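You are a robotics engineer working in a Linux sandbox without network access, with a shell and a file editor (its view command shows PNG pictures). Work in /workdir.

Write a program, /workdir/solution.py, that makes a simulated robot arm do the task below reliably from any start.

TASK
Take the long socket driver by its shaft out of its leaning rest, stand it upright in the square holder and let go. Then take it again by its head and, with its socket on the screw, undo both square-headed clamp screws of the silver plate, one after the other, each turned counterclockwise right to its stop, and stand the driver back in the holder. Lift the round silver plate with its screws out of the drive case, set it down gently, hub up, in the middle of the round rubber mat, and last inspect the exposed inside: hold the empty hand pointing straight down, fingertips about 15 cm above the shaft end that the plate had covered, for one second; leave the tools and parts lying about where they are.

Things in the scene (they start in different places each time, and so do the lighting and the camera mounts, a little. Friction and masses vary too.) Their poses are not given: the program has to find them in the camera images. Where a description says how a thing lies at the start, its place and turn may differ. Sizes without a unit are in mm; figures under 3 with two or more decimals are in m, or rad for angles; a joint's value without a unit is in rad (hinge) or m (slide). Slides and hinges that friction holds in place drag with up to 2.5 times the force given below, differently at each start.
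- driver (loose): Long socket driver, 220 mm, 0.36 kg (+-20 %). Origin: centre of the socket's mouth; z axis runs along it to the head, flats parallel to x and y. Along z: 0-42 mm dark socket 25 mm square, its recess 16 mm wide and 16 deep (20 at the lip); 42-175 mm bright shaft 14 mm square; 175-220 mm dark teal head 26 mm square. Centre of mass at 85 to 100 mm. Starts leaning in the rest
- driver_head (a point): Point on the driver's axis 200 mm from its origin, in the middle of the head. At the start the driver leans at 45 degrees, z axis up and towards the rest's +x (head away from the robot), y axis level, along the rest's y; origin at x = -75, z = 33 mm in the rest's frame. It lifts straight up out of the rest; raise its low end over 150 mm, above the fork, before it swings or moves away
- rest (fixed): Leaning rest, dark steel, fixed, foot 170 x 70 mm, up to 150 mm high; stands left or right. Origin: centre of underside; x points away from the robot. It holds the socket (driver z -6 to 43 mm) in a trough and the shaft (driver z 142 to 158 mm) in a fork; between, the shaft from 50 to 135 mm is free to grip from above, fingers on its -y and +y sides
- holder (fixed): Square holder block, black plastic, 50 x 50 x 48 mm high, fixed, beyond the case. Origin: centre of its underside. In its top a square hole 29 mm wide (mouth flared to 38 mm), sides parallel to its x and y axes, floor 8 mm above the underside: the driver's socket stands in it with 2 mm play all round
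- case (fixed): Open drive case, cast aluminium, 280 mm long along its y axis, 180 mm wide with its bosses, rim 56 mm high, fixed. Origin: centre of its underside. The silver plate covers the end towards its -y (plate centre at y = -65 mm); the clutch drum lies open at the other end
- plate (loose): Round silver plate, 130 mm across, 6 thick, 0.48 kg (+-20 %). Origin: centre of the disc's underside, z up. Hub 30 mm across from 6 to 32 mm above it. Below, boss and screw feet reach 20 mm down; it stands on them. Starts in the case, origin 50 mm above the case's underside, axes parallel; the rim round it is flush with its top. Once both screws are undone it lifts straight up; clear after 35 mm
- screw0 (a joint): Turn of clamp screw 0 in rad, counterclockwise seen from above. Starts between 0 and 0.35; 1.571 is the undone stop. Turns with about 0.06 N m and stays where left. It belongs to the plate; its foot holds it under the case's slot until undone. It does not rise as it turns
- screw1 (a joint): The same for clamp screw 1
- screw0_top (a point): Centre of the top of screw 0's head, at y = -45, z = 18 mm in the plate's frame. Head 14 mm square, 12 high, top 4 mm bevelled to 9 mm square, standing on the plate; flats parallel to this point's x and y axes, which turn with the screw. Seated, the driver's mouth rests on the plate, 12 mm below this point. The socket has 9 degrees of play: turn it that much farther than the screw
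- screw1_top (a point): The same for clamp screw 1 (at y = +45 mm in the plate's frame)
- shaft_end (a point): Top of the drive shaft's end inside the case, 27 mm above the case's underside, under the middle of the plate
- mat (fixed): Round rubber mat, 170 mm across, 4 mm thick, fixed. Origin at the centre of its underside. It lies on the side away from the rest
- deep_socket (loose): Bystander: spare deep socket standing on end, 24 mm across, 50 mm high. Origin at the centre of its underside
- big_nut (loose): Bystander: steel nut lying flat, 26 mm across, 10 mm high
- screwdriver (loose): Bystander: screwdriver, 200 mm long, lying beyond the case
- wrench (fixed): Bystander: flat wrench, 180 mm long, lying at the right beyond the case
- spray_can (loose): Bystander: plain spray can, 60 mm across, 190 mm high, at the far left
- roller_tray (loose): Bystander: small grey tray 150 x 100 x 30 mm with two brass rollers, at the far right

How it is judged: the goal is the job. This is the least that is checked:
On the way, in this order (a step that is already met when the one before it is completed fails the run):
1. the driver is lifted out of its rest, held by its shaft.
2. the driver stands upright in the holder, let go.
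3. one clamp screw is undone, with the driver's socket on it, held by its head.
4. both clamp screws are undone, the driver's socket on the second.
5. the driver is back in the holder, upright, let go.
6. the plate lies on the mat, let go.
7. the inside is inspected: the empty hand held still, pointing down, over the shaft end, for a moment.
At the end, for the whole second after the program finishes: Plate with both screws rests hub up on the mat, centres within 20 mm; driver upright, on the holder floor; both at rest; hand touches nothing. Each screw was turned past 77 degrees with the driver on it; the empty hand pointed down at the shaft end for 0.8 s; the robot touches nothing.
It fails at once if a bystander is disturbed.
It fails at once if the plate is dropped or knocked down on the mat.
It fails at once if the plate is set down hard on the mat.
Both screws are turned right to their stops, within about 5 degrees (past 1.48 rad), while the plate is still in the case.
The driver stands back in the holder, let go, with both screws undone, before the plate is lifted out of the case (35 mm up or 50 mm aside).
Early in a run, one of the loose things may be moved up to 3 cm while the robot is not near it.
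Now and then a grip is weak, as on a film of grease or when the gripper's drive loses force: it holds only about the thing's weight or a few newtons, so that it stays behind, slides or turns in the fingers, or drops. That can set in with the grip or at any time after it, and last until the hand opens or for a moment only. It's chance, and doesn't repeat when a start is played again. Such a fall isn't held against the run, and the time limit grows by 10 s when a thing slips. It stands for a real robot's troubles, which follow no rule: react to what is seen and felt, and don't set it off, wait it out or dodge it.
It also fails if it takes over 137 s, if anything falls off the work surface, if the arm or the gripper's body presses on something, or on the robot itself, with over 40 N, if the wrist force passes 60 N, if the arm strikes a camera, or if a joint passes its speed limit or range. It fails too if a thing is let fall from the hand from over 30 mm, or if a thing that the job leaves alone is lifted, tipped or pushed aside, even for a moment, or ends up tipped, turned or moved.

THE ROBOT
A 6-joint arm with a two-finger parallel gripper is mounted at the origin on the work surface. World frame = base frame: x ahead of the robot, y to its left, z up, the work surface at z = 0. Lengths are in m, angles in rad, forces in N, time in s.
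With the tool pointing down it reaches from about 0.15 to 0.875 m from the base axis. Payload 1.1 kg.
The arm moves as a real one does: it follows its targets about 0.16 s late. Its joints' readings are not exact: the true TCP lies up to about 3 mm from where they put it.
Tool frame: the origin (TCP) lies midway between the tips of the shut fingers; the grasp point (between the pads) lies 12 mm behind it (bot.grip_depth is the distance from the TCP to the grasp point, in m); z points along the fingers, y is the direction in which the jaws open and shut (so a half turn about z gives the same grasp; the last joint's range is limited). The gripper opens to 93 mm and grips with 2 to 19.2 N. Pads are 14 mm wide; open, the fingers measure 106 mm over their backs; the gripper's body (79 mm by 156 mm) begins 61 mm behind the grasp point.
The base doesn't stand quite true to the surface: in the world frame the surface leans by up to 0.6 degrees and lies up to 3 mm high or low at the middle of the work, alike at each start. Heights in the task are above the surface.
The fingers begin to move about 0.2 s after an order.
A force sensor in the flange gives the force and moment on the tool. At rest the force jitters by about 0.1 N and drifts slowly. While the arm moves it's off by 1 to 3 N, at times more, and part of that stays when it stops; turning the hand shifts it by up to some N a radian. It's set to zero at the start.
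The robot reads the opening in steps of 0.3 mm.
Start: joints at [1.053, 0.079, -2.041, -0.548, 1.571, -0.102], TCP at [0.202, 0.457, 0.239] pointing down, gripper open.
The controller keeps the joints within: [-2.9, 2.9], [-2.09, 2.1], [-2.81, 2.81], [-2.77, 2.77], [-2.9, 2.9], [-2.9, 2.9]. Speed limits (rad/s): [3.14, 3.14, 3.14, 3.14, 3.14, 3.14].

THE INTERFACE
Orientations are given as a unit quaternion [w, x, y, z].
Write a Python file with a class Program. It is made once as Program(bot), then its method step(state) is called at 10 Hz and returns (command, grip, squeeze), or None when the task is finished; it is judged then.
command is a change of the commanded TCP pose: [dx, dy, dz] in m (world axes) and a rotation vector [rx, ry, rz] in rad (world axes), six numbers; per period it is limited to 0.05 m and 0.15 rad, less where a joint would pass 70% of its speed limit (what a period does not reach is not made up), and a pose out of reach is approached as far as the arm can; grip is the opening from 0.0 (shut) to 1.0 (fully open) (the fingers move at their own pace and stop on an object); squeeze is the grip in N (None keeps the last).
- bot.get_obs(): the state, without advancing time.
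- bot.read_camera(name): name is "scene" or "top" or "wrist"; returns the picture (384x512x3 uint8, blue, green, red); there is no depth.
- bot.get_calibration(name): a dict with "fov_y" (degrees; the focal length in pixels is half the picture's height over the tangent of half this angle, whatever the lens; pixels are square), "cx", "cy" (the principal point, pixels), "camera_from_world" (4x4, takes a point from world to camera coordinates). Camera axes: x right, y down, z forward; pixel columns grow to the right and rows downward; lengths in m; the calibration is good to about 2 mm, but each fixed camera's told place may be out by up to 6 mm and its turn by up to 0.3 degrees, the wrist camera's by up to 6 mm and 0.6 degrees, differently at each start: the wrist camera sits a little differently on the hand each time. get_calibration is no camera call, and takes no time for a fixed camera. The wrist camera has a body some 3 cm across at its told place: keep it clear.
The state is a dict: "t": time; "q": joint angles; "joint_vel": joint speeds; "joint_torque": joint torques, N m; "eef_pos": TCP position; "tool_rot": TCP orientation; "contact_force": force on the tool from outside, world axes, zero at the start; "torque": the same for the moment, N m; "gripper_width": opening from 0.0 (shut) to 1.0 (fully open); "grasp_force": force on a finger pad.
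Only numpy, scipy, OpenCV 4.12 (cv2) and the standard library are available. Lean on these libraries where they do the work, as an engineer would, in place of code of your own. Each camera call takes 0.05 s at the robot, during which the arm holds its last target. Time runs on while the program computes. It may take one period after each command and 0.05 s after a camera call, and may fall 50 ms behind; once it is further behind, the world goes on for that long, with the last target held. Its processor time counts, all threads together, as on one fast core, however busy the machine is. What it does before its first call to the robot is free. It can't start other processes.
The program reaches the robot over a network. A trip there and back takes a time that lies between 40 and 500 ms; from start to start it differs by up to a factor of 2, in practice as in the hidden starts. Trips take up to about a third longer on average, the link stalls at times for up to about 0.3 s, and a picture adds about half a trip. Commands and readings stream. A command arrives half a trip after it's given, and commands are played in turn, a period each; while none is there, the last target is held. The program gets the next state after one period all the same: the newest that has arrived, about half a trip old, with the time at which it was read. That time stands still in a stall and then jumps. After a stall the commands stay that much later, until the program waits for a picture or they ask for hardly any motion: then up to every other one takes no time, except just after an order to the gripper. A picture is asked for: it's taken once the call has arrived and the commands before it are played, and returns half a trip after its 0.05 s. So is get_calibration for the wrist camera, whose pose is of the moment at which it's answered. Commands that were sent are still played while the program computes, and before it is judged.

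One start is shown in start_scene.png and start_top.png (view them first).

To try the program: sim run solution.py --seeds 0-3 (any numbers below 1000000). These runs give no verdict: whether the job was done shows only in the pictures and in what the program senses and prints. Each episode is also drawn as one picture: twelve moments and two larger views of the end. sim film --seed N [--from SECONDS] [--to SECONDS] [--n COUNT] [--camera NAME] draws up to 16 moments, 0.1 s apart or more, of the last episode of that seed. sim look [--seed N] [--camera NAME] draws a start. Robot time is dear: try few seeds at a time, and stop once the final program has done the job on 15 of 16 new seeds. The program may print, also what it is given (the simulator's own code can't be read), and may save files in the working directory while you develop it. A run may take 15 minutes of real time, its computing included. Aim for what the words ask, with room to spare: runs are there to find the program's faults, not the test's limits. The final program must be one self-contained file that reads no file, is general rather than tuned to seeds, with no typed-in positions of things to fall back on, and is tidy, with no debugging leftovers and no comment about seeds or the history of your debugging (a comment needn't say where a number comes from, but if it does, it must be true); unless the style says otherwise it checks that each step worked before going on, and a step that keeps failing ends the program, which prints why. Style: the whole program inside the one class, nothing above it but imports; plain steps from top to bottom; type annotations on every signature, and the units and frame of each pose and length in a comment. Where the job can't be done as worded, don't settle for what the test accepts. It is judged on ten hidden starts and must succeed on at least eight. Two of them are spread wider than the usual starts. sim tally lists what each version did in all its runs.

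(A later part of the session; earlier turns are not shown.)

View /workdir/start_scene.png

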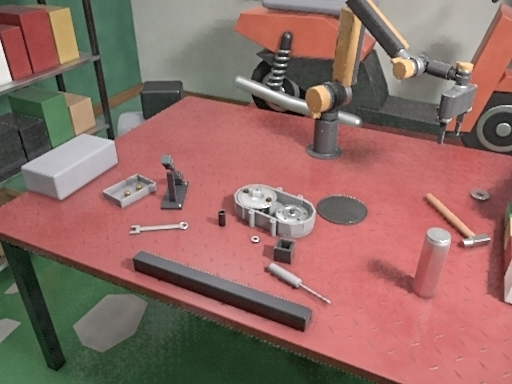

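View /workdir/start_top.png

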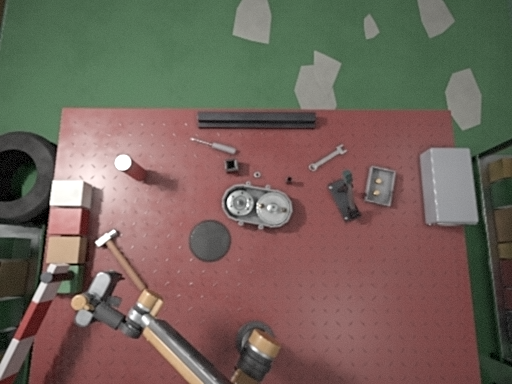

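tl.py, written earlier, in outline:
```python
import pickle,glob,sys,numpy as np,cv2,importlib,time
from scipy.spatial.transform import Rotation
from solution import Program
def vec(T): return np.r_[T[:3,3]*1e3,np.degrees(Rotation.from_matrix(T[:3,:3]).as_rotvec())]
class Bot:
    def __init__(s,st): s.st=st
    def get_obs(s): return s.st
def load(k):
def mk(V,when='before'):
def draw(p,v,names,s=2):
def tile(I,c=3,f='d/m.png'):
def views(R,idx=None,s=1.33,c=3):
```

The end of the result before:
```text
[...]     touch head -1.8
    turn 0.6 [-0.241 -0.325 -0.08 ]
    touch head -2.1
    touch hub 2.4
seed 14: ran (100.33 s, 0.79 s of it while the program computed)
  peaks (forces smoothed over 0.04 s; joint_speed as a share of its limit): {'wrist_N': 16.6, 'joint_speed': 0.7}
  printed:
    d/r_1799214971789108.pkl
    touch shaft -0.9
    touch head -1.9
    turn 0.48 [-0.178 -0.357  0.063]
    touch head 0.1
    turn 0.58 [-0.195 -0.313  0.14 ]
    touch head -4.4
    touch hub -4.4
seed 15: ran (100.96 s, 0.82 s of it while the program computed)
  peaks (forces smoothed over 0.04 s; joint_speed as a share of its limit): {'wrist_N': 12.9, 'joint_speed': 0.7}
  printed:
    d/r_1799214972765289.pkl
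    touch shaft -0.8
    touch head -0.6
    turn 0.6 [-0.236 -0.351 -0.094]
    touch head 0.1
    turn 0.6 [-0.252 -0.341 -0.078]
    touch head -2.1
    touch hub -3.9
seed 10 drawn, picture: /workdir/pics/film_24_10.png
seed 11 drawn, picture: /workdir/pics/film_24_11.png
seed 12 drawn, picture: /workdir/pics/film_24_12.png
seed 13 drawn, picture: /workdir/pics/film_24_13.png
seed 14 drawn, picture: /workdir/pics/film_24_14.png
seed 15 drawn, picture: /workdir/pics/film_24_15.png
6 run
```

```bash
cd /workdir; python3 tl.py e 793516; python3 tl.py v 793516;  python3 tl.py t 793516 34 46 3; python3 tl.py t 793516 50 62 3
```

View /workdir/d/m.png

```text
1.0 calibrate
7.4   fit v3 {'case': (0.96, [525.8, 40.5, -1.8, 0.2, 0.1, -9.9]), 'fingers': (0.94, '')}
7.4   fit v3 {'holder': (0.9, [695.2, 53.8, -2.5, 0.2, 0.1, 14.5])}
7.4 attempt standing the driver in the holder
7.4   stand_driver
7.4     find_driver
10.0       fit v4 {'driver': (0.87, [362.7, -359.2, 32.5, 3.6, 44.9, -7.3])}
10.0     take_shaft
11.6       close driver shaft
14.3     put_in_holder
17.1       fit v5 {'driver': (0.71, [564.3, -57.9, 165.1, 0.0, 0.6, 15.0])}
17.1       fit v5 {'holder': (0.47, [697.4, 57.7, -2.5, 0.2, 0.1, 17.2])}
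19.1       lower 0.028
23.5       release
24.4     find_driver
26.4       fit v6 {'driver': (0.91, [698.9, 56.0, 5.6, 0.2, 0.1, 8.4])}
26.4 attempt undoing screw 1 1
26.4   undo 1
26.4     take_head
27.3       close driver head
30.9     align plate 0.02
32.1       fit v7 {'driver': (0.84, [520.5, 21.2, 71.4, 0.2, 0.2, -5.0])}
32.1       fit v7 {'plate': (0.94, [515.7, -24.3, 48.1, 0.2, 0.1, -10.7])}
33.2       fit v8 {'driver': (0.88, [523.4, 20.2, 72.2, 0.3, -0.0, -4.9])}
33.2       fit v8 {'plate': (0.96, [515.5, -24.3, 48.2, 0.2, 0.1, -10.7])}
33.4     lower 0.004
37.5     turn_screw 1.4957963267948966
46.2 attempt undoing screw 0 0
46.2   undo 0
49.8     align plate 0.02
51.0       fit v9 {'driver': (0.89, [508.9, -68.0, 73.5, 0.5, 0.1, -92.3])}
51.0       fit v9 {'plate': (0.87, [519.1, -25.9, 48.3, 0.2, 0.1, -11.4])}
51.3     lower 0.004
53.9     turn_screw 1.4207963267948966
63.0 attempt putting the driver back
63.0   stand_driver
63.0     put_in_holder
64.3       align holder 0.052
65.6         fit v10 {'driver': (0.9, [696.6, 54.6, 59.9, 0.4, 0.1, 12.4])}
65.6         fit v10 {'holder': (0.93, [696.2, 55.6, -2.6, 0.2, 0.1, 14.5])}
65.9       lower 0.028
70.9       release
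71.8     find_driver
72.9       fit v11 {'driver': (0.89, [696.4, 56.5, 5.3, 0.3, 0.1, 10.9])}
72.9 attempt moving the plate to the mat
72.9   move_plate
72.9     take_plate
75.7       fit v12 {'plate': (0.92, [515.6, -25.5, 48.4, 0.2, 0.1, -8.5])}
76.7       close plate hub
79.8         !! Setback('the hub is not in the fingers')
79.8   move_plate
79.8     take_plate
80.9       fit v13 {'plate': (0.73, [512.6, -26.0, 48.5, 0.2, 0.2, -10.4])}
81.8       close plate hub
84.8         !! Setback('the hub is not in the fingers')
84.8   move_plate
84.8     take_plate
86.0       fit v14 {'plate': (0.96, [513.7, -26.6, 48.8, 0.2, 0.2, -12.5])}
86.9       close plate hub
89.9         !! Setback('the hub is not in the fingers')
89.9   move_plate
89.9     take_plate
91.1       fit v15 {'plate': (0.73, [512.0, -26.5, 48.9, 0.2, 0.2, -12.5])}
92.0       close plate hub
95.0         !! Setback('the hub is not in the fingers')
95.0   !! RuntimeError('moving the plate to the mat failed 4 times')
34.06 [528.65  18.56 259.77] tz246.3 yaw-8.4 F [ 0.48  2.44 -3.76] M [-10.91   3.11   2.03] w26.3 g18.6 attempt/undo/lower/carry_to/move
34.37 [528.57  18.54 252.38] tz244.6 yaw-8.4 F [ 0.5   2.48 -3.3 ] M [-10.44  -3.7    3.38] w26.3 g18.6 attempt/undo/lower/settle/wait
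34.95 [528.46  18.85 244.8 ] tz242.6 yaw-8.4 F [ 0.92  2.24 -3.36] M [-9.56  0.22  1.68] w26.3 g18.6 attempt/undo/lower/carry_to/move
35.27 [528.47  18.86 244.57] tz241.4 yaw-8.4 F [ 0.8   1.89 -3.4 ] M [-9.05  0.27  0.56] w26.3 g18.6 attempt/undo/lower
35.58 [528.37  18.86 242.5 ] tz240.2 yaw-8.4 F [ 0.63  3.19 -3.52] M [-12.37   2.88   2.09] w26.3 g18.6 attempt/undo/lower
35.87 [528.39  18.88 241.32] tz239.0 yaw-8.4 F [ 0.7   2.73 -3.38] M [-9.28  4.42  2.18] w26.3 g18.6 attempt/undo/lower
36.17 [528.4   18.88 240.11] tz237.8 yaw-8.4 F [ 0.3   2.72 -3.3 ] M [-10.47   2.44   2.89] w26.3 g18.6 attempt/undo/lower
36.33 [528.41  18.88 239.49] tz236.6 yaw-8.4 F [ 0.48  3.27 -3.44] M [-12.44   3.94   3.32] w26.3 g18.6 attempt/undo/lower
36.72 [528.39  18.86 237.99] tz235.4 yaw-8.4 F [ 0.44  2.65 -3.32] M [-9.71  4.71  2.43] w26.3 g18.6 attempt/undo/lower
37.08 [528.71  18.84 237.36] tz234.2 yaw-8.4 F [ 0.56  2.41 -1.41] M [-14.86  11.18   1.68] w26.3 g18.6 attempt/undo/lower
37.38 [529.35  18.75 237.26] tz237.3 yaw-8.4 F [-0.37  1.77  3.05] M [-25.69  27.23   0.51] w26.3 g18.6 attempt/undo/lower/move
37.67 [529.98  18.68 237.17] tz237.3 yaw-8.4 F [-0.5   1.61  7.54] M [-37.04  41.16   2.03] w26.3 g18.6 attempt/undo/turn_screw/carry_to/move
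37.98 [529.38  18.76 237.18] tz237.3 yaw-8.4 F [-0.31  1.92  6.29] M [-25.93  26.12   2.13] w26.3 g18.6 attempt/undo/turn_screw/carry_to/move
38.25 [529.17  18.78 237.19] tz237.3 yaw-6.3 F [-0.21  2.29  6.19] M [-21.71  21.67  -5.83] w26.3 g18.4 attempt/undo/turn_screw/carry_to/move
38.52 [529.16  19.48 237.2 ] tz237.3 yaw2.5 F [-0.34  1.88  6.42] M [-18.54  24.79 -12.4 ] w26.3 g18.3 attempt/undo/turn_screw/carry_to/move
38.85 [529.02  20.69 237.22] tz237.3 yaw17.3 F [-1.28  0.88  4.16] M [ -0.75  19.14 -15.88] w26.3 g18.2 attempt/undo/turn_screw/carry_to/move
39.17 [528.57  21.76 237.23] tz237.3 yaw31.6 F [-1.24  1.66  4.49] M [  7.87  23.21 -18.01] w26.3 g18.2 attempt/undo/turn_screw/carry_to/move
39.48 [527.87  22.65 237.21] tz237.3 yaw45.5 F [-1.84  1.29  4.6 ] M [ 21.16  33.03 -18.42] w26.3 g18.2 attempt/undo/turn_screw/carry_to/move
39.78 [526.99  23.38 237.24] tz237.3 yaw59.4 F [-2.34  0.31  5.35] M [ 30.04  50.27 -17.84] w26.3 g18.3 attempt/undo/turn_screw/carry_to/move
40.05 [526.17  23.69 237.21] tz237.3 yaw70.7 F [-2.73  0.94  4.65] M [ 33.23  61.86 -17.23] w26.3 g18.4 attempt/undo/turn_screw
40.62 [525.67  23.79 237.2 ] tz237.3 yaw77.2 F [-2.82  0.08  5.73] M [ 30.32  69.78 -14.58] w26.3 g18.5 attempt/undo/turn_screw
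40.94 [525.54  23.78 237.19] tz237.3 yaw78.7 F [-2.79  0.85  5.74] M [ 27.57  70.6  -17.53] w26.3 g18.5 attempt/undo/turn_screw
41.27 [525.29  23.79 237.2 ] tz237.3 yaw82.3 F [-2.32 -0.03  6.32] M [ 25.55  78.37 -18.35] w26.3 g18.5 attempt/undo/turn_screw
41.53 [525.06  23.79 237.2 ] tz237.3 yaw85.3 F [-2.88 -0.37  5.82] M [ 24.76  78.68 -15.89] w26.3 g18.5 attempt/undo/turn_screw
41.85 [524.77  23.79 237.19] tz237.3 yaw88.9 F [-2.49 -0.35  6.46] M [ 24.28  85.42 -15.7 ] w26.3 g18.5 attempt/undo/turn_screw
42.17 [524.5   23.78 237.15] tz237.3 yaw92.5 F [-2.87 -0.18  5.54] M [ 14.14  77.23 -20.54] w26.3 g18.5 attempt/undo/turn_screw
42.47 [524.33  23.76 237.14] tz237.3 yaw96.0 F [-1.93 -1.34  5.37] M [  2.24  59.85 -22.93] w26.0 g18.9 attempt/undo/turn_screw
42.76 [523.52  23.73 237.15] tz237.3 yaw99.4 F [-2.33 -1.88  4.46] M [  2.42  58.72 -24.7 ] w26.0 g18.9 attempt/undo/turn_screw
43.08 [523.02  23.5  237.16] tz237.3 yaw103.1 F [-2.15 -1.35  4.05] M [  8.85  79.41 -28.08] w26.0 g18.9 attempt/undo/turn_screw/settle/wait
43.69 [522.69  23.08 237.17] tz237.3 yaw108.2 F [-1.64 -1.3   3.27] M [  5.87  81.65 -32.5 ] w26.0 g19.0 attempt/undo/turn_screw/carry_to/move
43.99 [522.7   23.06 237.18] tz237.3 yaw108.2 F [-1.74 -1.24  2.72] M [  4.64  81.83 -30.99] w26.0 g19.0 attempt/undo/turn_screw/carry_to/move
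44.28 [522.7   23.05 237.16] tz237.3 yaw105.9 F [-1.6  -2.23  1.81] M [ 0.58 68.1  -9.98] w26.0 g19.1 attempt/undo/turn_screw/carry_to/move
44.59 [522.77  23.06 237.22] tz237.3 yaw97.1 F [-0.79 -1.5  -0.09] M [-1.23 35.09  0.47] w26.0 g19.1 attempt/undo/turn_screw/carry_to/move
44.90 [523.33  23.05 237.22] tz237.3 yaw87.2 F [-2.05 -0.02 -1.7 ] M [ 7.53 35.13  4.01] w26.0 g19.1 attempt/undo/turn_screw/settle/wait
45.49 [524.44  23.28 237.22] tz248.6 yaw81.9 F [-2.16 -0.26 -0.9 ] M [15.16 52.83  5.44] w26.0 g19.2 attempt/undo/move
45.79 [524.51  23.27 237.31] tz271.1 yaw81.9 F [-0.85 -0.43 -3.58] M [4.3  3.56 2.89] w26.0 g19.0 attempt/undo/move
50.28 [508.07 -72.56 285.85] tz260.3 yaw-93.7 F [ 3.69  1.84 -3.65] M [-14.09  13.49  12.44] w26.0 g19.0 attempt/undo/align/look/wait
50.57 [507.57 -73.08 273.09] tz261.0 yaw-94.1 F [ 3.74  2.2  -3.06] M [-12.7   14.07  10.88] w26.0 g19.0 attempt/undo/align/carry_to/move
51.40 [507.56 -73.22 260.6 ] tz259.6 yaw-94.1 F [ 2.89  1.85 -3.14] M [-12.47  12.45   9.75] w26.0 g19.0 attempt/undo/lower/carry_to/move
51.68 [509.21 -74.35 260.21] tz252.0 yaw-94.5 F [ 3.48  1.65 -3.5 ] M [-13.04  10.65  11.26] w26.0 g19.0 attempt/undo/lower/carry_to/move
52.02 [510.66 -74.95 258.45] tz245.7 yaw-94.6 F [ 3.52  1.78 -3.83] M [-12.33  11.82  12.21] w26.0 g19.0 attempt/undo/lower/carry_to/move
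52.31 [510.04 -74.83 250.03] tz245.3 yaw-94.6 F [ 3.84  1.75 -3.36] M [-10.98  12.58  10.25] w26.0 g19.0 attempt/undo/lower/settle/wait
52.91 [510.43 -74.89 245.68] tz242.9 yaw-94.6 F [ 5.03  1.72 -1.99] M [-18.12 -46.43  11.8 ] w26.0 g19.1 attempt/undo/lower
53.20 [510.47 -74.69 244.84] tz241.7 yaw-94.6 F [ 5.21  1.25 -1.64] M [-19.94 -72.33  11.52] w26.0 g19.2 attempt/undo/lower
53.45 [510.59 -74.66 243.31] tz240.5 yaw-94.6 F [ 6.28  1.29 -0.96] M [ -19.78 -102.8    11.14] w26.0 g19.3 attempt/undo/lower
53.79 [508.9  -74.26 239.62] tz242.4 yaw-94.6 F [ 5.65  1.71 -2.97] M [-18.89 -69.54  12.61] w26.0 g19.2 attempt/undo/lower/move
54.10 [509.21 -74.36 239.08] tz242.4 yaw-94.6 F [ 4.67  1.83 -3.34] M [ -7.65 -27.85  12.05] w26.0 g19.1 attempt/undo/turn_screw/carry_to/move
54.40 [509.36 -74.44 240.13] tz242.4 yaw-94.3 F [ 4.36  1.25 -3.89] M [-10.19 -23.2   11.04] w26.0 g19.1 attempt/undo/turn_screw/carry_to/move
54.68 [509.73 -74.73 241.3 ] tz242.4 yaw-89.9 F [ 3.56  1.49 -3.79] M [-9.76  0.17  8.94] w26.0 g19.1 attempt/undo/turn_screw/carry_to/move
54.99 [510.64 -74.43 242.32] tz242.4 yaw-77.4 F [ 4.46  2.32 -4.67] M [ -1.35 -21.98   6.68] w26.0 g19.1 attempt/undo/turn_screw/carry_to/move
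55.31 [511.9  -74.35 243.75] tz242.4 yaw-63.1 F [ 1.73  3.34 -0.97] M [-3.51 15.01  7.11] w26.0 g19.0 attempt/undo/turn_screw/carry_to/move
55.61 [512.96 -73.99 244.2 ] tz242.4 yaw-49.5 F [1.12 3.21 0.05] M [-2.59 24.7   4.9 ] w26.0 g19.0 attempt/undo/turn_screw/carry_to/move
55.89 [513.61 -73.31 244.17] tz242.4 yaw-36.7 F [ 1.06  3.16 -1.25] M [-3.09 18.97  6.14] w26.0 g19.0 attempt/undo/turn_screw/carry_to/move
56.14 [514.02 -72.6  243.89] tz242.4 yaw-25.5 F [ 0.68  3.63 -2.32] M [-0.92 11.06  5.03] w26.0 g19.1 attempt/undo/turn_screw/settle/wait
56.82 [514.43 -71.76 242.51] tz242.4 yaw-13.2 F [-0.05  3.25 -2.95] M [0.22 5.82 6.07] w26.0 g19.1 attempt/undo/turn_screw
57.08 [514.36 -71.71 242.09] tz242.4 yaw-13.1 F [ 0.18  3.42 -3.04] M [-0.99  6.1   5.14] w26.0 g19.1 attempt/undo/turn_screw
57.39 [514.41 -71.51 242.04] tz242.4 yaw-10.3 F [ 0.5   2.8  -3.48] M [-3.72  6.24  4.09] w26.0 g19.0 attempt/undo/turn_screw
57.71 [514.51 -71.32 242.03] tz242.4 yaw-6.7 F [ 0.43  2.39 -3.8 ] M [-7.41  6.21  2.48] w26.0 g19.0 attempt/undo/turn_screw
57.98 [514.56 -71.08 241.97] tz242.4 yaw-3.7 F [ 0.13  2.53 -3.86] M [-10.31   2.43   2.74] w26.0 g19.0 attempt/undo/turn_screw
58.31 [514.57 -70.8  241.87] tz242.4 yaw-0.1 F [-0.14  2.6  -3.98] M [-10.58  -2.36   3.64] w26.0 g19.0 attempt/undo/turn_screw
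58.61 [514.54 -70.54 241.71] tz242.4 yaw3.3 F [-0.29  1.8  -4.17] M [-9.21  1.09  1.79] w26.0 g19.0 attempt/undo/turn_screw
58.91 [514.5  -70.28 241.62] tz242.4 yaw6.7 F [-0.46  1.75 -4.08] M [-8.56  2.84  3.55] w26.0 g19.0 attempt/undo/turn_screw
59.18 [514.49 -70.05 242.01] tz242.4 yaw9.9 F [-0.1   2.46 -3.38] M [-5.96  8.12  1.66] w26.0 g19.0 attempt/undo/turn_screw
59.51 [514.46 -69.79 242.07] tz242.4 yaw13.6 F [-0.4   1.88 -3.75] M [-1.83  9.16 -2.55] w26.0 g19.0 attempt/undo/turn_screw
59.82 [514.43 -69.58 242.12] tz242.4 yaw17.1 F [ 0.3   2.11 -3.84] M [-1.97  8.53 -5.32] w26.0 g19.0 attempt/undo/turn_screw/settle/wait
60.42 [514.35 -69.29 242.11] tz242.4 yaw21.2 F [-0.81  1.97 -4.28] M [-2.51  6.09 -6.65] w26.0 g19.0 attempt/undo/turn_screw/carry_to/move
60.70 [514.35 -69.3  242.1 ] tz242.4 yaw20.9 F [-0.93  1.92 -4.35] M [-4.23  5.63 -4.63] w26.0 g19.0 attempt/undo/turn_screw/carry_to/move
61.00 [514.34 -69.42 242.13] tz242.4 yaw15.7 F [-0.48  1.57 -3.76] M [-16.89   6.15   0.8 ] w26.0 g19.0 attempt/undo/turn_screw/carry_to/move
61.32 [514.07 -69.53 241.96] tz242.4 yaw5.9 F [-0.55  2.2  -3.59] M [-22.8    2.66   2.38] w26.0 g19.0 attempt/undo/turn_screw/carry_to/move
61.60 [514.2  -69.67 242.35] tz242.4 yaw-3.1 F [ 0.47  1.83 -3.7 ] M [-19.99   2.04   1.44] w26.0 g19.0 attempt/undo/turn_screw/settle/wait
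```

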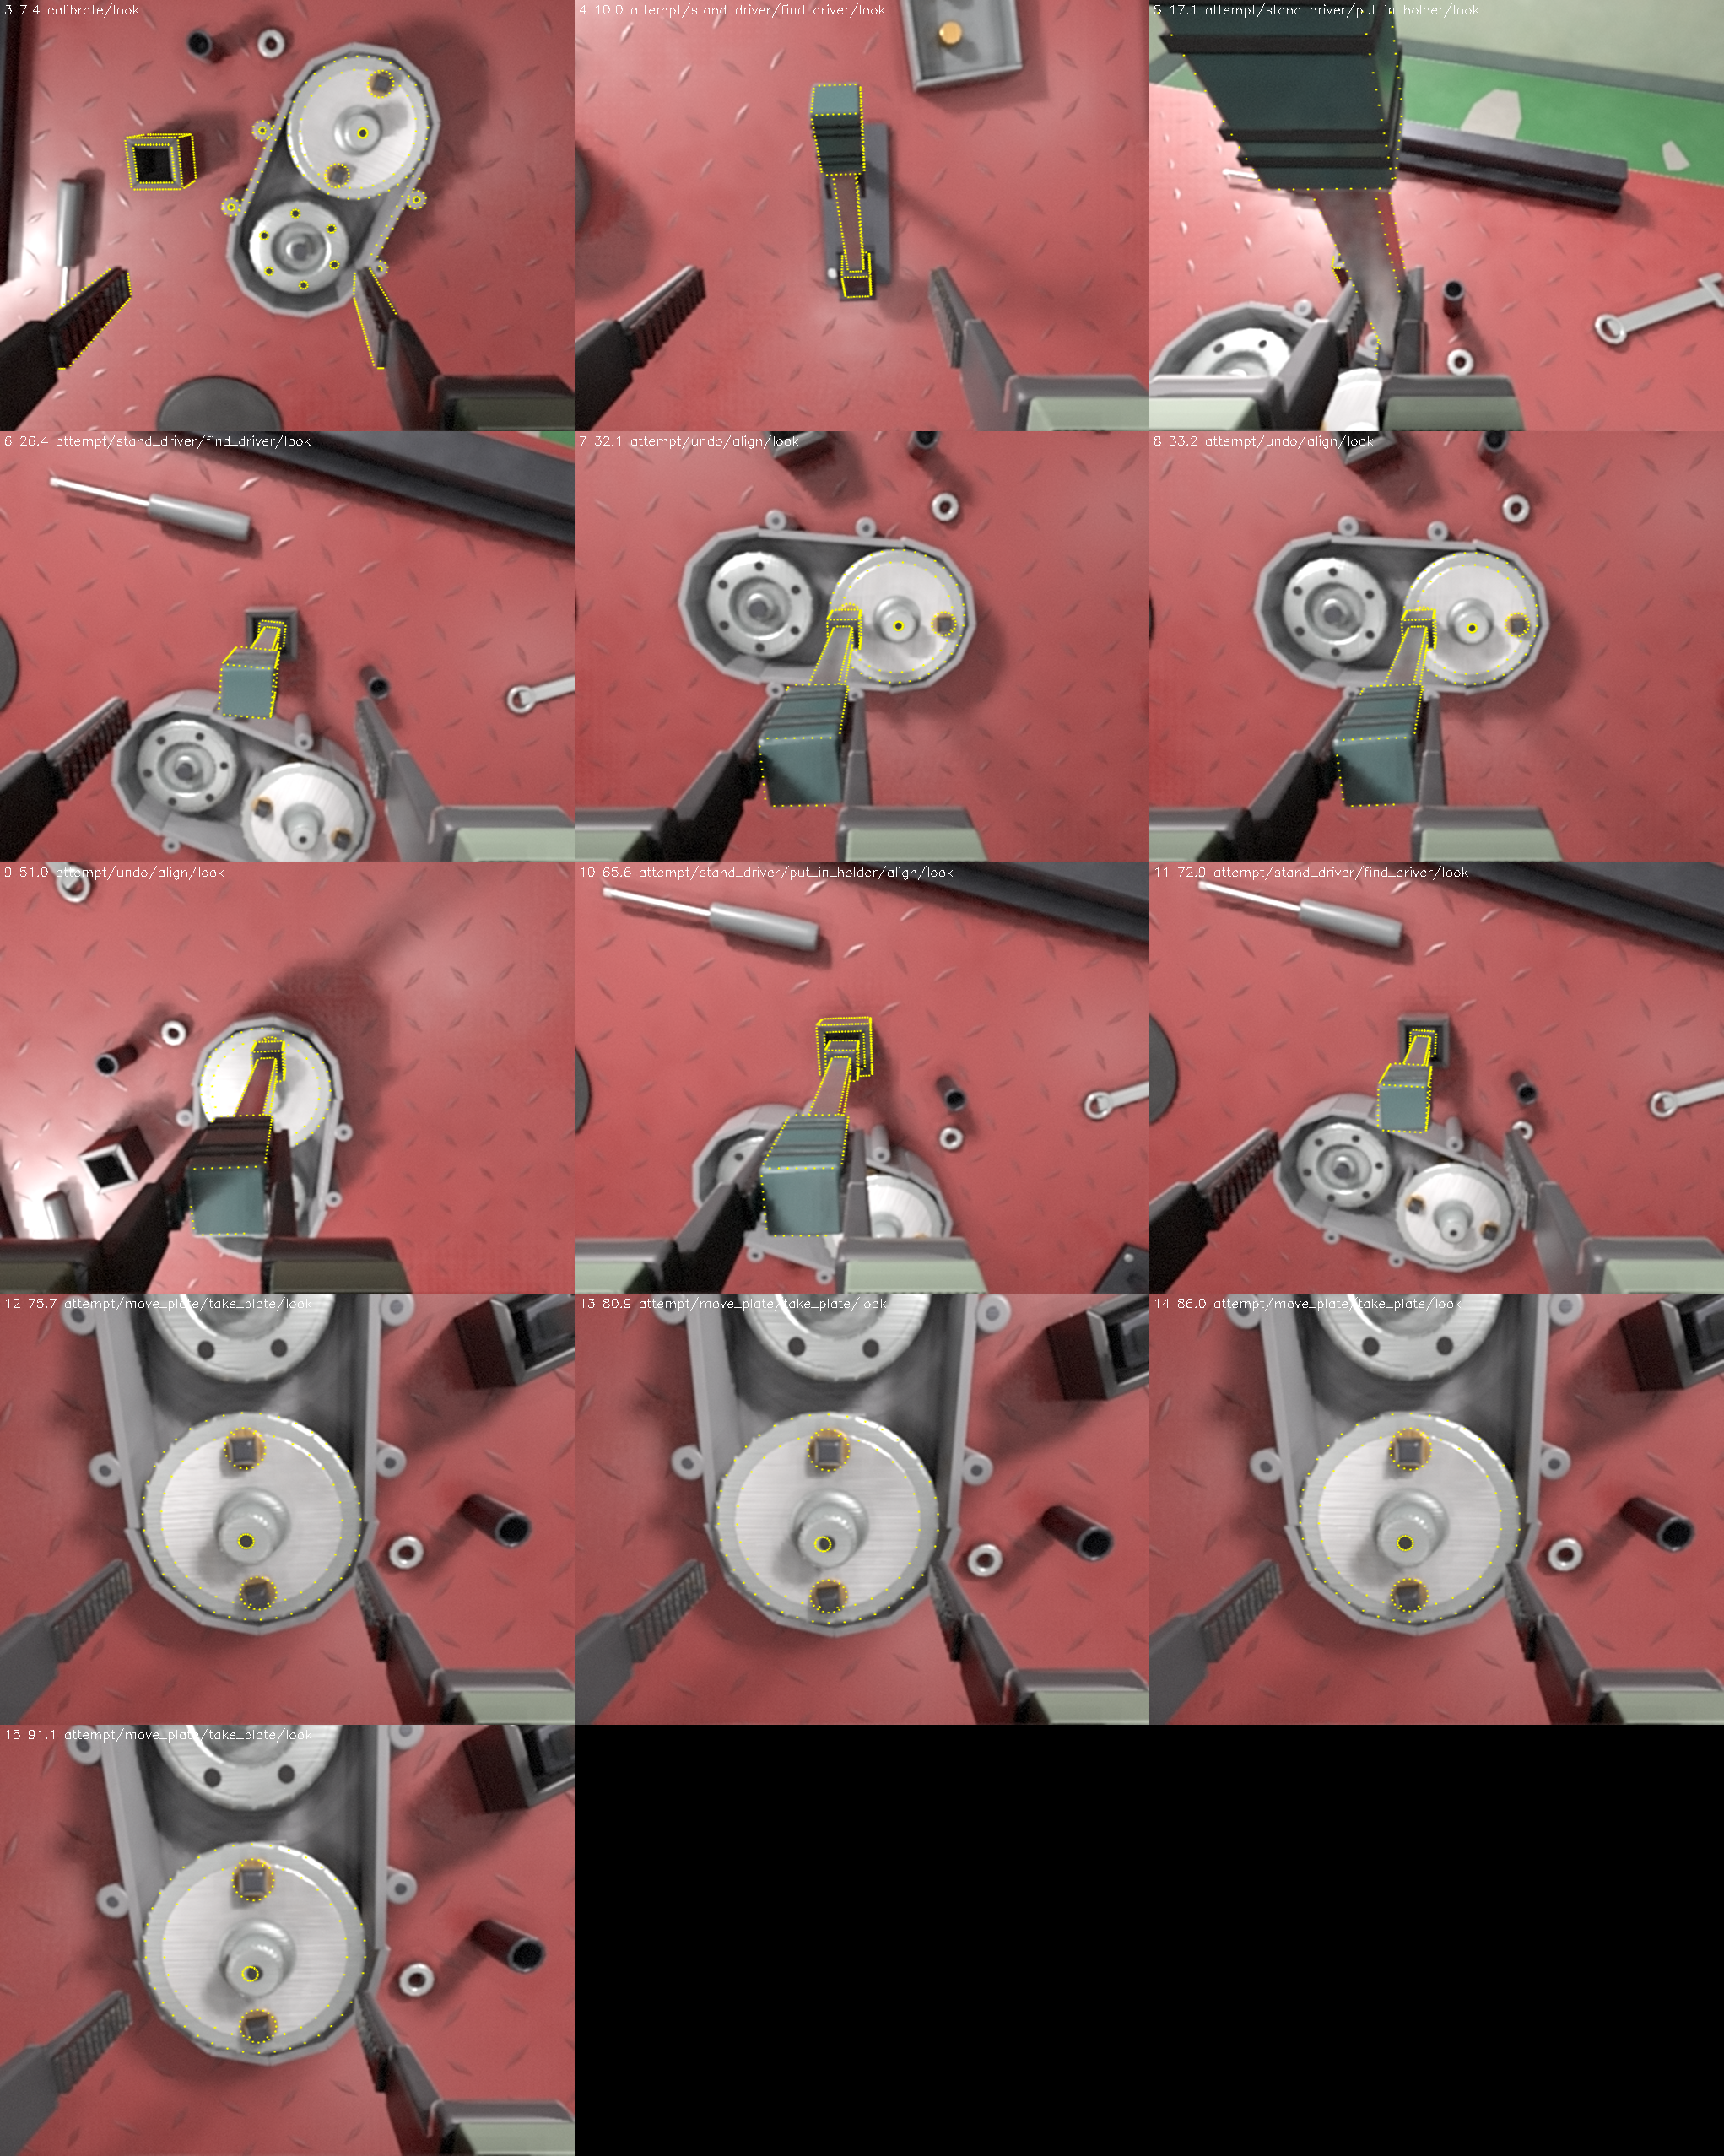

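```bash
cd /workdir; python3 tl.py t 916674 26.8 31 2; python3 tl.py e 774007 | sed -n '16,50p'; python3 tl.py t 774007 49.5 53 2; cat > t7.py <<'E'
from tl import *
for f in sorted(glob.glob('d/r_*'))[1:]:
    R=pickle.load(open(f,'rb'));L=R['L'];V=R['V'][3]['after'];out=[]
    for (a,b) in zip(L,L[1:]):
        if 'close' in a[3] and 'close' not in b[3]: out.append(('grip',round(b[0]['eef_pos'][2]*1e3,1)))
        if 'lower' in a[3] and 'lower' not in b[3]: out.append((a[3].split('/')[-3][:6],round(b[0]['eef_pos'][2]*1e3,1),))
    print(f[-10:],'case',round(V['case'][2,3]*1e3,1),'holder',round(V['holder'][2,3]*1e3,1),'maty',round(V['mat'][1,3],2),[(a,float(b)) for a,b in out])
E
python3 t7.py; python3 tl.py v 774007 5 6 7 8 9 10
```

View /workdir/d/m.png

```text
26.82 [625.11  12.87 244.48] tz205.2 yaw11.4 F [ 1.85  3.34 -0.06] M [ 0.06  4.48 -8.86] w93.1 g0.0 attempt/undo/take_head/move
27.03 [625.21  12.63 240.19] tz189.8 yaw11.3 F [1.29 3.77 0.69] M [ 0.11  3.83 -8.86] w70.1 g0.0 attempt/undo/take_head/move
27.24 [625.    11.74 221.81] tz188.2 yaw11.1 F [2.41 3.07 0.67] M [-0.81  3.   -8.12] w50.3 g0.0 attempt/undo/take_head/close/wait
27.44 [625.03  10.81 204.11] tz188.2 yaw10.9 F [3.13 2.99 1.59] M [-1.51  0.9  -7.18] w50.1 g0.0 attempt/undo/take_head/close/wait
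27.63 [624.75  10.13 190.11] tz188.2 yaw10.8 F [2.91 3.01 0.13] M [-1.18  0.44 -7.68] w50.1 g0.0 attempt/undo/take_head/close/wait
27.82 [624.92   9.97 188.12] tz188.2 yaw10.8 F [3.3  2.96 0.75] M [-1.13  0.49 -7.97] w45.2 g0.0 attempt/undo/take_head/close/settle/wait
28.44 [625.06   9.91 188.12] tz192.8 yaw10.8 F [2.82 2.71 1.57] M [-12.2   -2.3   -6.76] w26.0 g8.2 attempt/undo/take_head/move
28.66 [625.01   9.96 188.01] tz210.2 yaw10.8 F [3.18 2.84 1.66] M [-12.88  -2.1   -7.25] w26.0 g8.2 attempt/undo/take_head/move
28.83 [624.83   9.99 187.87] tz232.3 yaw10.8 F [3.05 2.92 1.28] M [-13.34  -5.09  -7.58] w26.0 g8.2 attempt/undo/take_head/move
29.03 [623.95  10.02 191.59] tz254.4 yaw10.8 F [ 3.42  2.68 -0.68] M [-17.49  -7.3   -7.62] w26.0 g8.2 attempt/undo/take_head/move
29.23 [624.74  10.11 210.39] tz275.5 yaw10.8 F [ 3.3   3.49 -1.  ] M [-9.3  -4.21 -8.31] w26.0 g8.2 attempt/undo/take_head/move
29.46 [625.2   10.15 236.07] tz274.3 yaw10.8 F [3.1  3.91 0.04] M [-0.38 -2.31 -9.19] w3.2 g0.0 attempt/undo/find_driver/move
29.66 [625.03  10.14 257.76] tz265.7 yaw10.8 F [ 2.84  3.06 -0.54] M [-1.3  -1.76 -8.05] w0.5 g0.0 attempt/undo/find_driver/look/wait
29.86 [625.17  10.02 277.2 ] tz265.7 yaw10.8 F [2.98 3.85 0.58] M [-0.35 -2.02 -7.78] w0.5 g0.0 attempt/undo/find_driver/look/wait
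30.57 [625.1    9.4  265.51] tz261.1 yaw10.8 F [2.97 2.9  0.25] M [-0.28 -0.29 -7.13] w93.1 g0.0 attempt/undo/take_head/move
30.77 [625.07   9.41 265.37] tz243.5 yaw10.8 F [2.87 3.09 0.31] M [-0.1  -1.24 -6.73] w93.1 g0.0 attempt/undo/take_head/move
30.95 [625.07   9.42 265.02] tz221.3 yaw10.7 F [2.95 3.05 0.11] M [-0.88 -0.4  -8.  ] w93.1 g0.0 attempt/undo/take_head/move
27.2       fit v6 {'driver': (0.93, [597.6, 131.7, 5.4, 0.3, 0.2, 13.1])}
27.2 attempt undoing screw 1 1
27.2   undo 1
27.2     take_head
27.9       close driver head
32.7     align plate 0.02
34.1       fit v7 {'driver': (0.88, [433.7, 6.0, 72.6, 0.2, 0.4, -89.1])}
34.1       fit v7 {'plate': (0.97, [426.3, -41.9, 47.5, 0.3, 0.1, -10.3])}
35.1       fit v8 {'driver': (0.87, [434.2, 1.6, 75.9, 0.3, 0.2, -88.1])}
35.1       fit v8 {'plate': (0.98, [426.6, -41.9, 47.5, 0.3, 0.1, -10.0])}
35.4     lower 0.004
37.8     turn_screw 1.3457963267948965
46.2 attempt undoing screw 0 0
46.2   undo 0
48.2     align plate 0.02
49.6       fit v9 {'driver': (0.77, [418.7, -89.8, 72.5, -0.6, -0.5, -95.8])}
49.6       fit v9 {'plate': (0.92, [429.4, -43.9, 47.5, 0.3, 0.1, -10.8])}
49.8     lower 0.004
52.3       !! Setback('blocked on the way in')
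52.3   undo 0
52.5     align plate 0.02
53.8       fit v10 {'driver': (0.82, [421.1, -80.6, 76.2, 2.0, 2.1, -96.1])}
53.8       fit v10 {'plate': (0.83, [429.4, -43.6, 47.5, 0.3, 0.1, -8.4])}
55.1       fit v11 {'driver': (0.85, [422.9, -85.3, 71.3, 0.8, 1.0, -92.8])}
55.1       fit v11 {'plate': (0.89, [429.5, -43.9, 47.5, 0.3, 0.1, -5.9])}
56.1       fit v12 {'driver': (0.8, [424.4, -88.7, 71.2, -0.5, 0.2, -90.8])}
56.1       fit v12 {'plate': (0.93, [429.7, -44.0, 47.5, 0.3, 0.1, -5.1])}
56.4     lower 0.004
59.2     turn_screw 1.5007963267948965
68.0 attempt putting the driver back
68.0   stand_driver
68.0     put_in_holder
69.7       align holder 0.052
71.1         fit v13 {'driver': (0.86, [599.2, 131.4, 54.9, 0.3, -1.1, 10.8])}
71.1         fit v13 {'holder': (0.89, [594.0, 129.4, -2.4, 0.3, 0.0, 12.5])}
49.80 [419.17 -89.26 254.73] tz255.2 yaw-94.0 F [ 5.91 -0.48 -2.7 ] M [ -0.08  12.77 -14.2 ] w25.7 g19.2 attempt/undo/lower/carry_to/move
50.04 [419.18 -89.23 254.53] tz251.6 yaw-94.0 F [ 5.97 -0.3  -2.67] M [ -3.38  12.16 -13.87] w25.7 g19.2 attempt/undo/lower/carry_to/move
50.24 [420.08 -90.09 254.21] tz246.2 yaw-94.7 F [ 5.76 -0.02 -3.24] M [ -4.44  11.35 -14.82] w25.7 g19.2 attempt/undo/lower/carry_to/move
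50.41 [421.04 -90.84 254.37] tz241.3 yaw-95.0 F [ 5.85 -0.25 -3.02] M [ -4.78  13.47 -14.38] w25.7 g19.2 attempt/undo/lower/carry_to/move
50.62 [421.87 -91.01 251.76] tz239.6 yaw-95.0 F [ 5.6  -0.22 -2.66] M [ -4.56  12.75 -15.34] w25.7 g19.2 attempt/undo/lower/carry_to/move
50.86 [424.47 -91.99 249.89] tz239.6 yaw-95.0 F [ 2.39 -0.24 14.62] M [ 17.58 128.39 -12.4 ] w26.0 g19.3 attempt/undo/lower/settle/wait
51.46 [427.27 -93.08 249.23] tz242.8 yaw-95.0 F [ 1.02  0.22 23.92] M [ 25.04 173.03 -11.99] w26.3 g19.6 attempt/undo/lower/move
51.66 [427.27 -93.08 249.24] tz252.1 yaw-95.0 F [ 0.72  0.04 23.87] M [ 25.78 173.27 -12.01] w26.3 g19.6 attempt/undo/lower/move
51.86 [427.23 -93.06 249.21] tz262.1 yaw-95.0 F [ 0.95  0.12 24.58] M [ 25.79 170.82 -12.29] w26.3 g19.6 attempt/undo/lower/move
52.06 [425.33 -92.16 249.73] tz268.9 yaw-95.0 F [ 7.1  -0.83  8.77] M [ -5.04  -7.22 -15.08] w26.0 g18.9 attempt/undo/lower/move
52.26 [420.18 -90.28 251.08] tz275.1 yaw-95.0 F [ 6.49 -0.28 -3.77] M [  2.48  17.97 -13.69] w26.0 g19.1 attempt/undo/carry_to/move
52.47 [421.06 -90.68 262.72] tz278.5 yaw-95.0 F [ 6.15 -1.   -3.53] M [ -8.06  11.   -12.46] w26.0 g19.1 attempt/undo/align/carry_to/move
52.65 [421.23 -90.75 268.27] tz263.9 yaw-95.0 F [ 6.21  0.06 -3.1 ] M [ -3.96  10.43 -14.06] w26.0 g19.1 attempt/undo/align/carry_to/move
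52.87 [421.33 -90.81 276.65] tz255.6 yaw-95.0 F [ 5.84 -1.   -2.86] M [ -4.22  14.03 -14.38] w26.0 g19.1 attempt/undo/align/carry_to/move
930233.pkl case -2.7 holder -3.0 maty 0.35 [('grip', 89.0), ('stand_', 100.2), ('grip', 191.5), ('undo', 241.2), ('undo', 241.7), ('stand_', 191.4), ('grip', 59.7), ('set_do', 32.3)]
774007.pkl case -2.2 holder -2.3 maty 0.36 [('grip', 90.9), ('put_in', 97.7), ('grip', 188.0), ('undo', 237.8), ('undo', 251.1), ('undo', 237.9), ('put_in', 187.7), ('grip', 59.1), ('move_p', 30.1)]
793516.pkl case -1.8 holder -2.5 maty 0.4 [('grip', 90.5), ('put_in', 96.4), ('grip', 187.8), ('undo', 237.3), ('undo', 239.2), ('put_in', 187.7), ('grip', 59.7), ('grip', 61.0), ('grip', 60.7), ('grip', 61.5)]
914054.pkl case -2.6 holder -3.3 maty -0.36 [('grip', 88.0), ('put_in', 95.3), ('grip', 187.0), ('undo', 236.8), ('undo', 237.5), ('put_in', 187.0), ('grip', 58.9), ('move_p', 34.9)]
916674.pkl case -2.0 holder -2.2 maty -0.38 [('grip', 88.2), ('put_in', 97.6), ('grip', 188.2), ('grip', 188.0), ('undo', 237.6), ('undo', 238.0), ('put_in', 188.0), ('grip', 59.3), ('move_p', 34.3)]
789108.pkl case -2.7 holder -3.1 maty 0.37 [('grip', 90.2), ('put_in', 95.6), ('grip', 187.2), ('undo', 236.9), ('undo', 237.2), ('put_in', 187.2), ('grip', 58.7), ('move_p', 30.0)]
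765289.pkl case -1.5 holder -1.6 maty 0.19 [('grip', 91.0), ('put_in', 98.7), ('grip', 189.2), ('undo', 238.8), ('undo', 239.3), ('put_in', 189.1), ('grip', 59.5), ('move_p', 31.1)]
```

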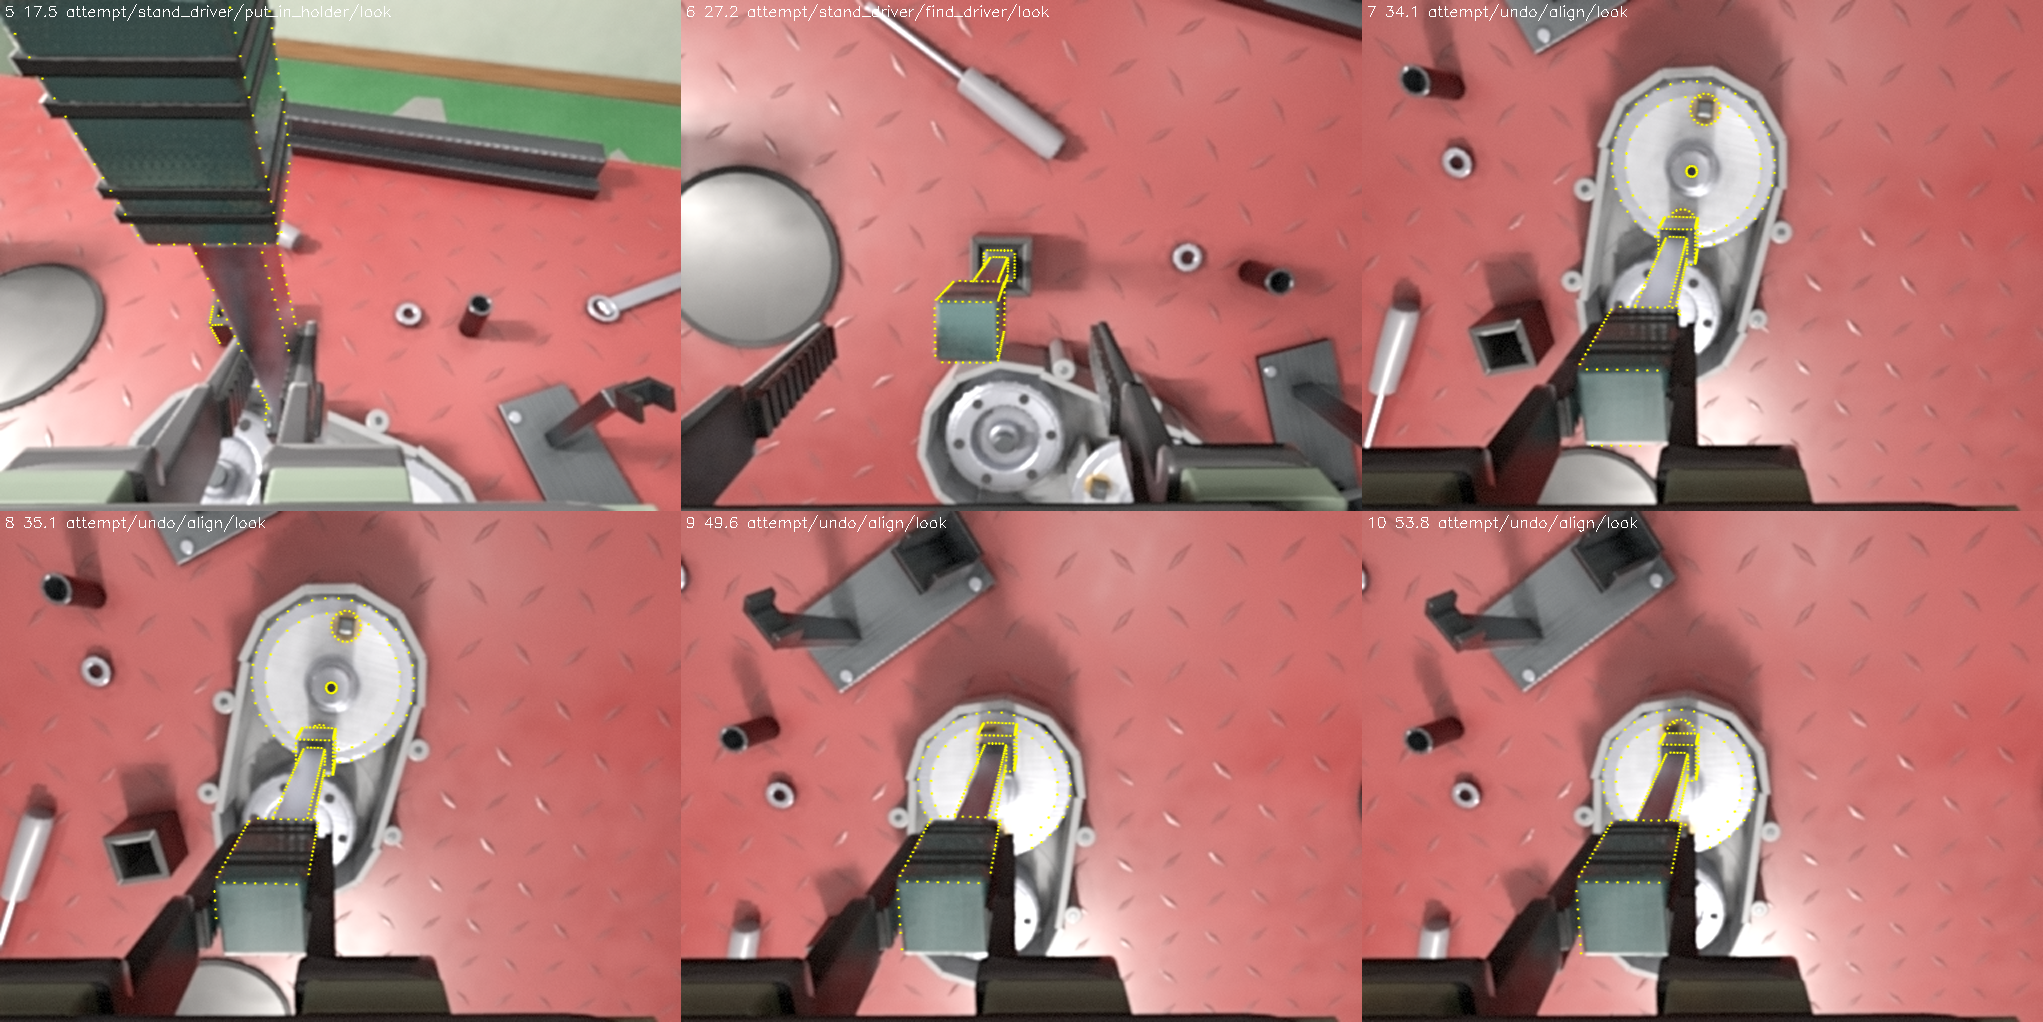

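```bash
cd /workdir; cat > t8.py <<'E'
from tl import *
for f in sorted(glob.glob('d/r_*'))[1:]:
    R=pickle.load(open(f,'rb'));V=R['V'][3]['after'];best=None
    for st,T,g,w in R['L']:
        q=st['q'];Ry=lambda t:np.array([np.sin(t),0,np.cos(t)]);R1=Rotation.from_euler('z',q[0])
        p=R1.apply([0,0,.2402]+.3953*Ry(q[1])+.373*Ry(q[1]-q[2]))
        if best is None or p[2]<best[0][2]:best=(p,st['t'],q)
    Q=np.array([l[0]['q'] for l in R['L']])
    print(f[-10:],best[0]*1e3,best[1],'in case',Program.carry(np.linalg.inv(V['case']),best[0])*1e3,Q.min(0),Q.max(0))
E
python3 t8.py; sim film --seed 12 --from 21 --to 24 --n 2
```

```text
930233.pkl [434.62  83.87 101.07] 21.25 in case [-52.19  -3.88 103.69] [-0.43 -0.05 -2.36 -2.23  1.41 -1.77] [ 1.05  0.99 -1.38 -0.26  1.62  1.43]
774007.pkl [364.59  33.68  95.92] 24.3417 in case [-73.24  -2.65  97.99] [-0.53 -0.16 -2.56 -2.43  1.54 -1.71] [ 1.05  0.96 -1.64 -0.35  1.97  1.42]
793516.pkl [454.51 -28.89  97.61] 23.7667 in case [-58.63 -80.32  99.52] [-0.84 -0.07 -2.27 -2.19  1.56 -1.94] [ 1.05  1.01 -1.33 -0.26  2.04  1.41]
914054.pkl [415.76  96.73  97.54] 24.35 in case [-46.93 -16.95 100.04] [-0.89 -0.13 -2.36 -2.25  1.16 -1.8 ] [ 1.05  0.99 -1.44 -0.3   1.59  1.81]
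916674.pkl [372.07 -53.92 101.49] 23.6333 in case [-77.86 -34.5  103.54] [-0.75 -0.17 -2.44 -2.35  1.49 -1.5 ] [ 1.05  0.95 -1.6  -0.34  1.86  1.45]
789108.pkl [458.38  16.86  99.3 ] 25.7333 in case [-65.46 -13.25 102.  ] [-0.87 -0.06 -2.34 -2.18  1.55 -1.86] [ 1.05  1.01 -1.32 -0.26  1.95  1.31]
765289.pkl [346.08 -57.64 101.19] 24.675 in case [-77.   -19.   102.65] [-0.72 -0.23 -2.52 -2.41  1.55 -1.79] [ 1.05  0.94 -1.68 -0.36  2.17  1.29]
picture: /workdir/pics/part_0_12.png
```

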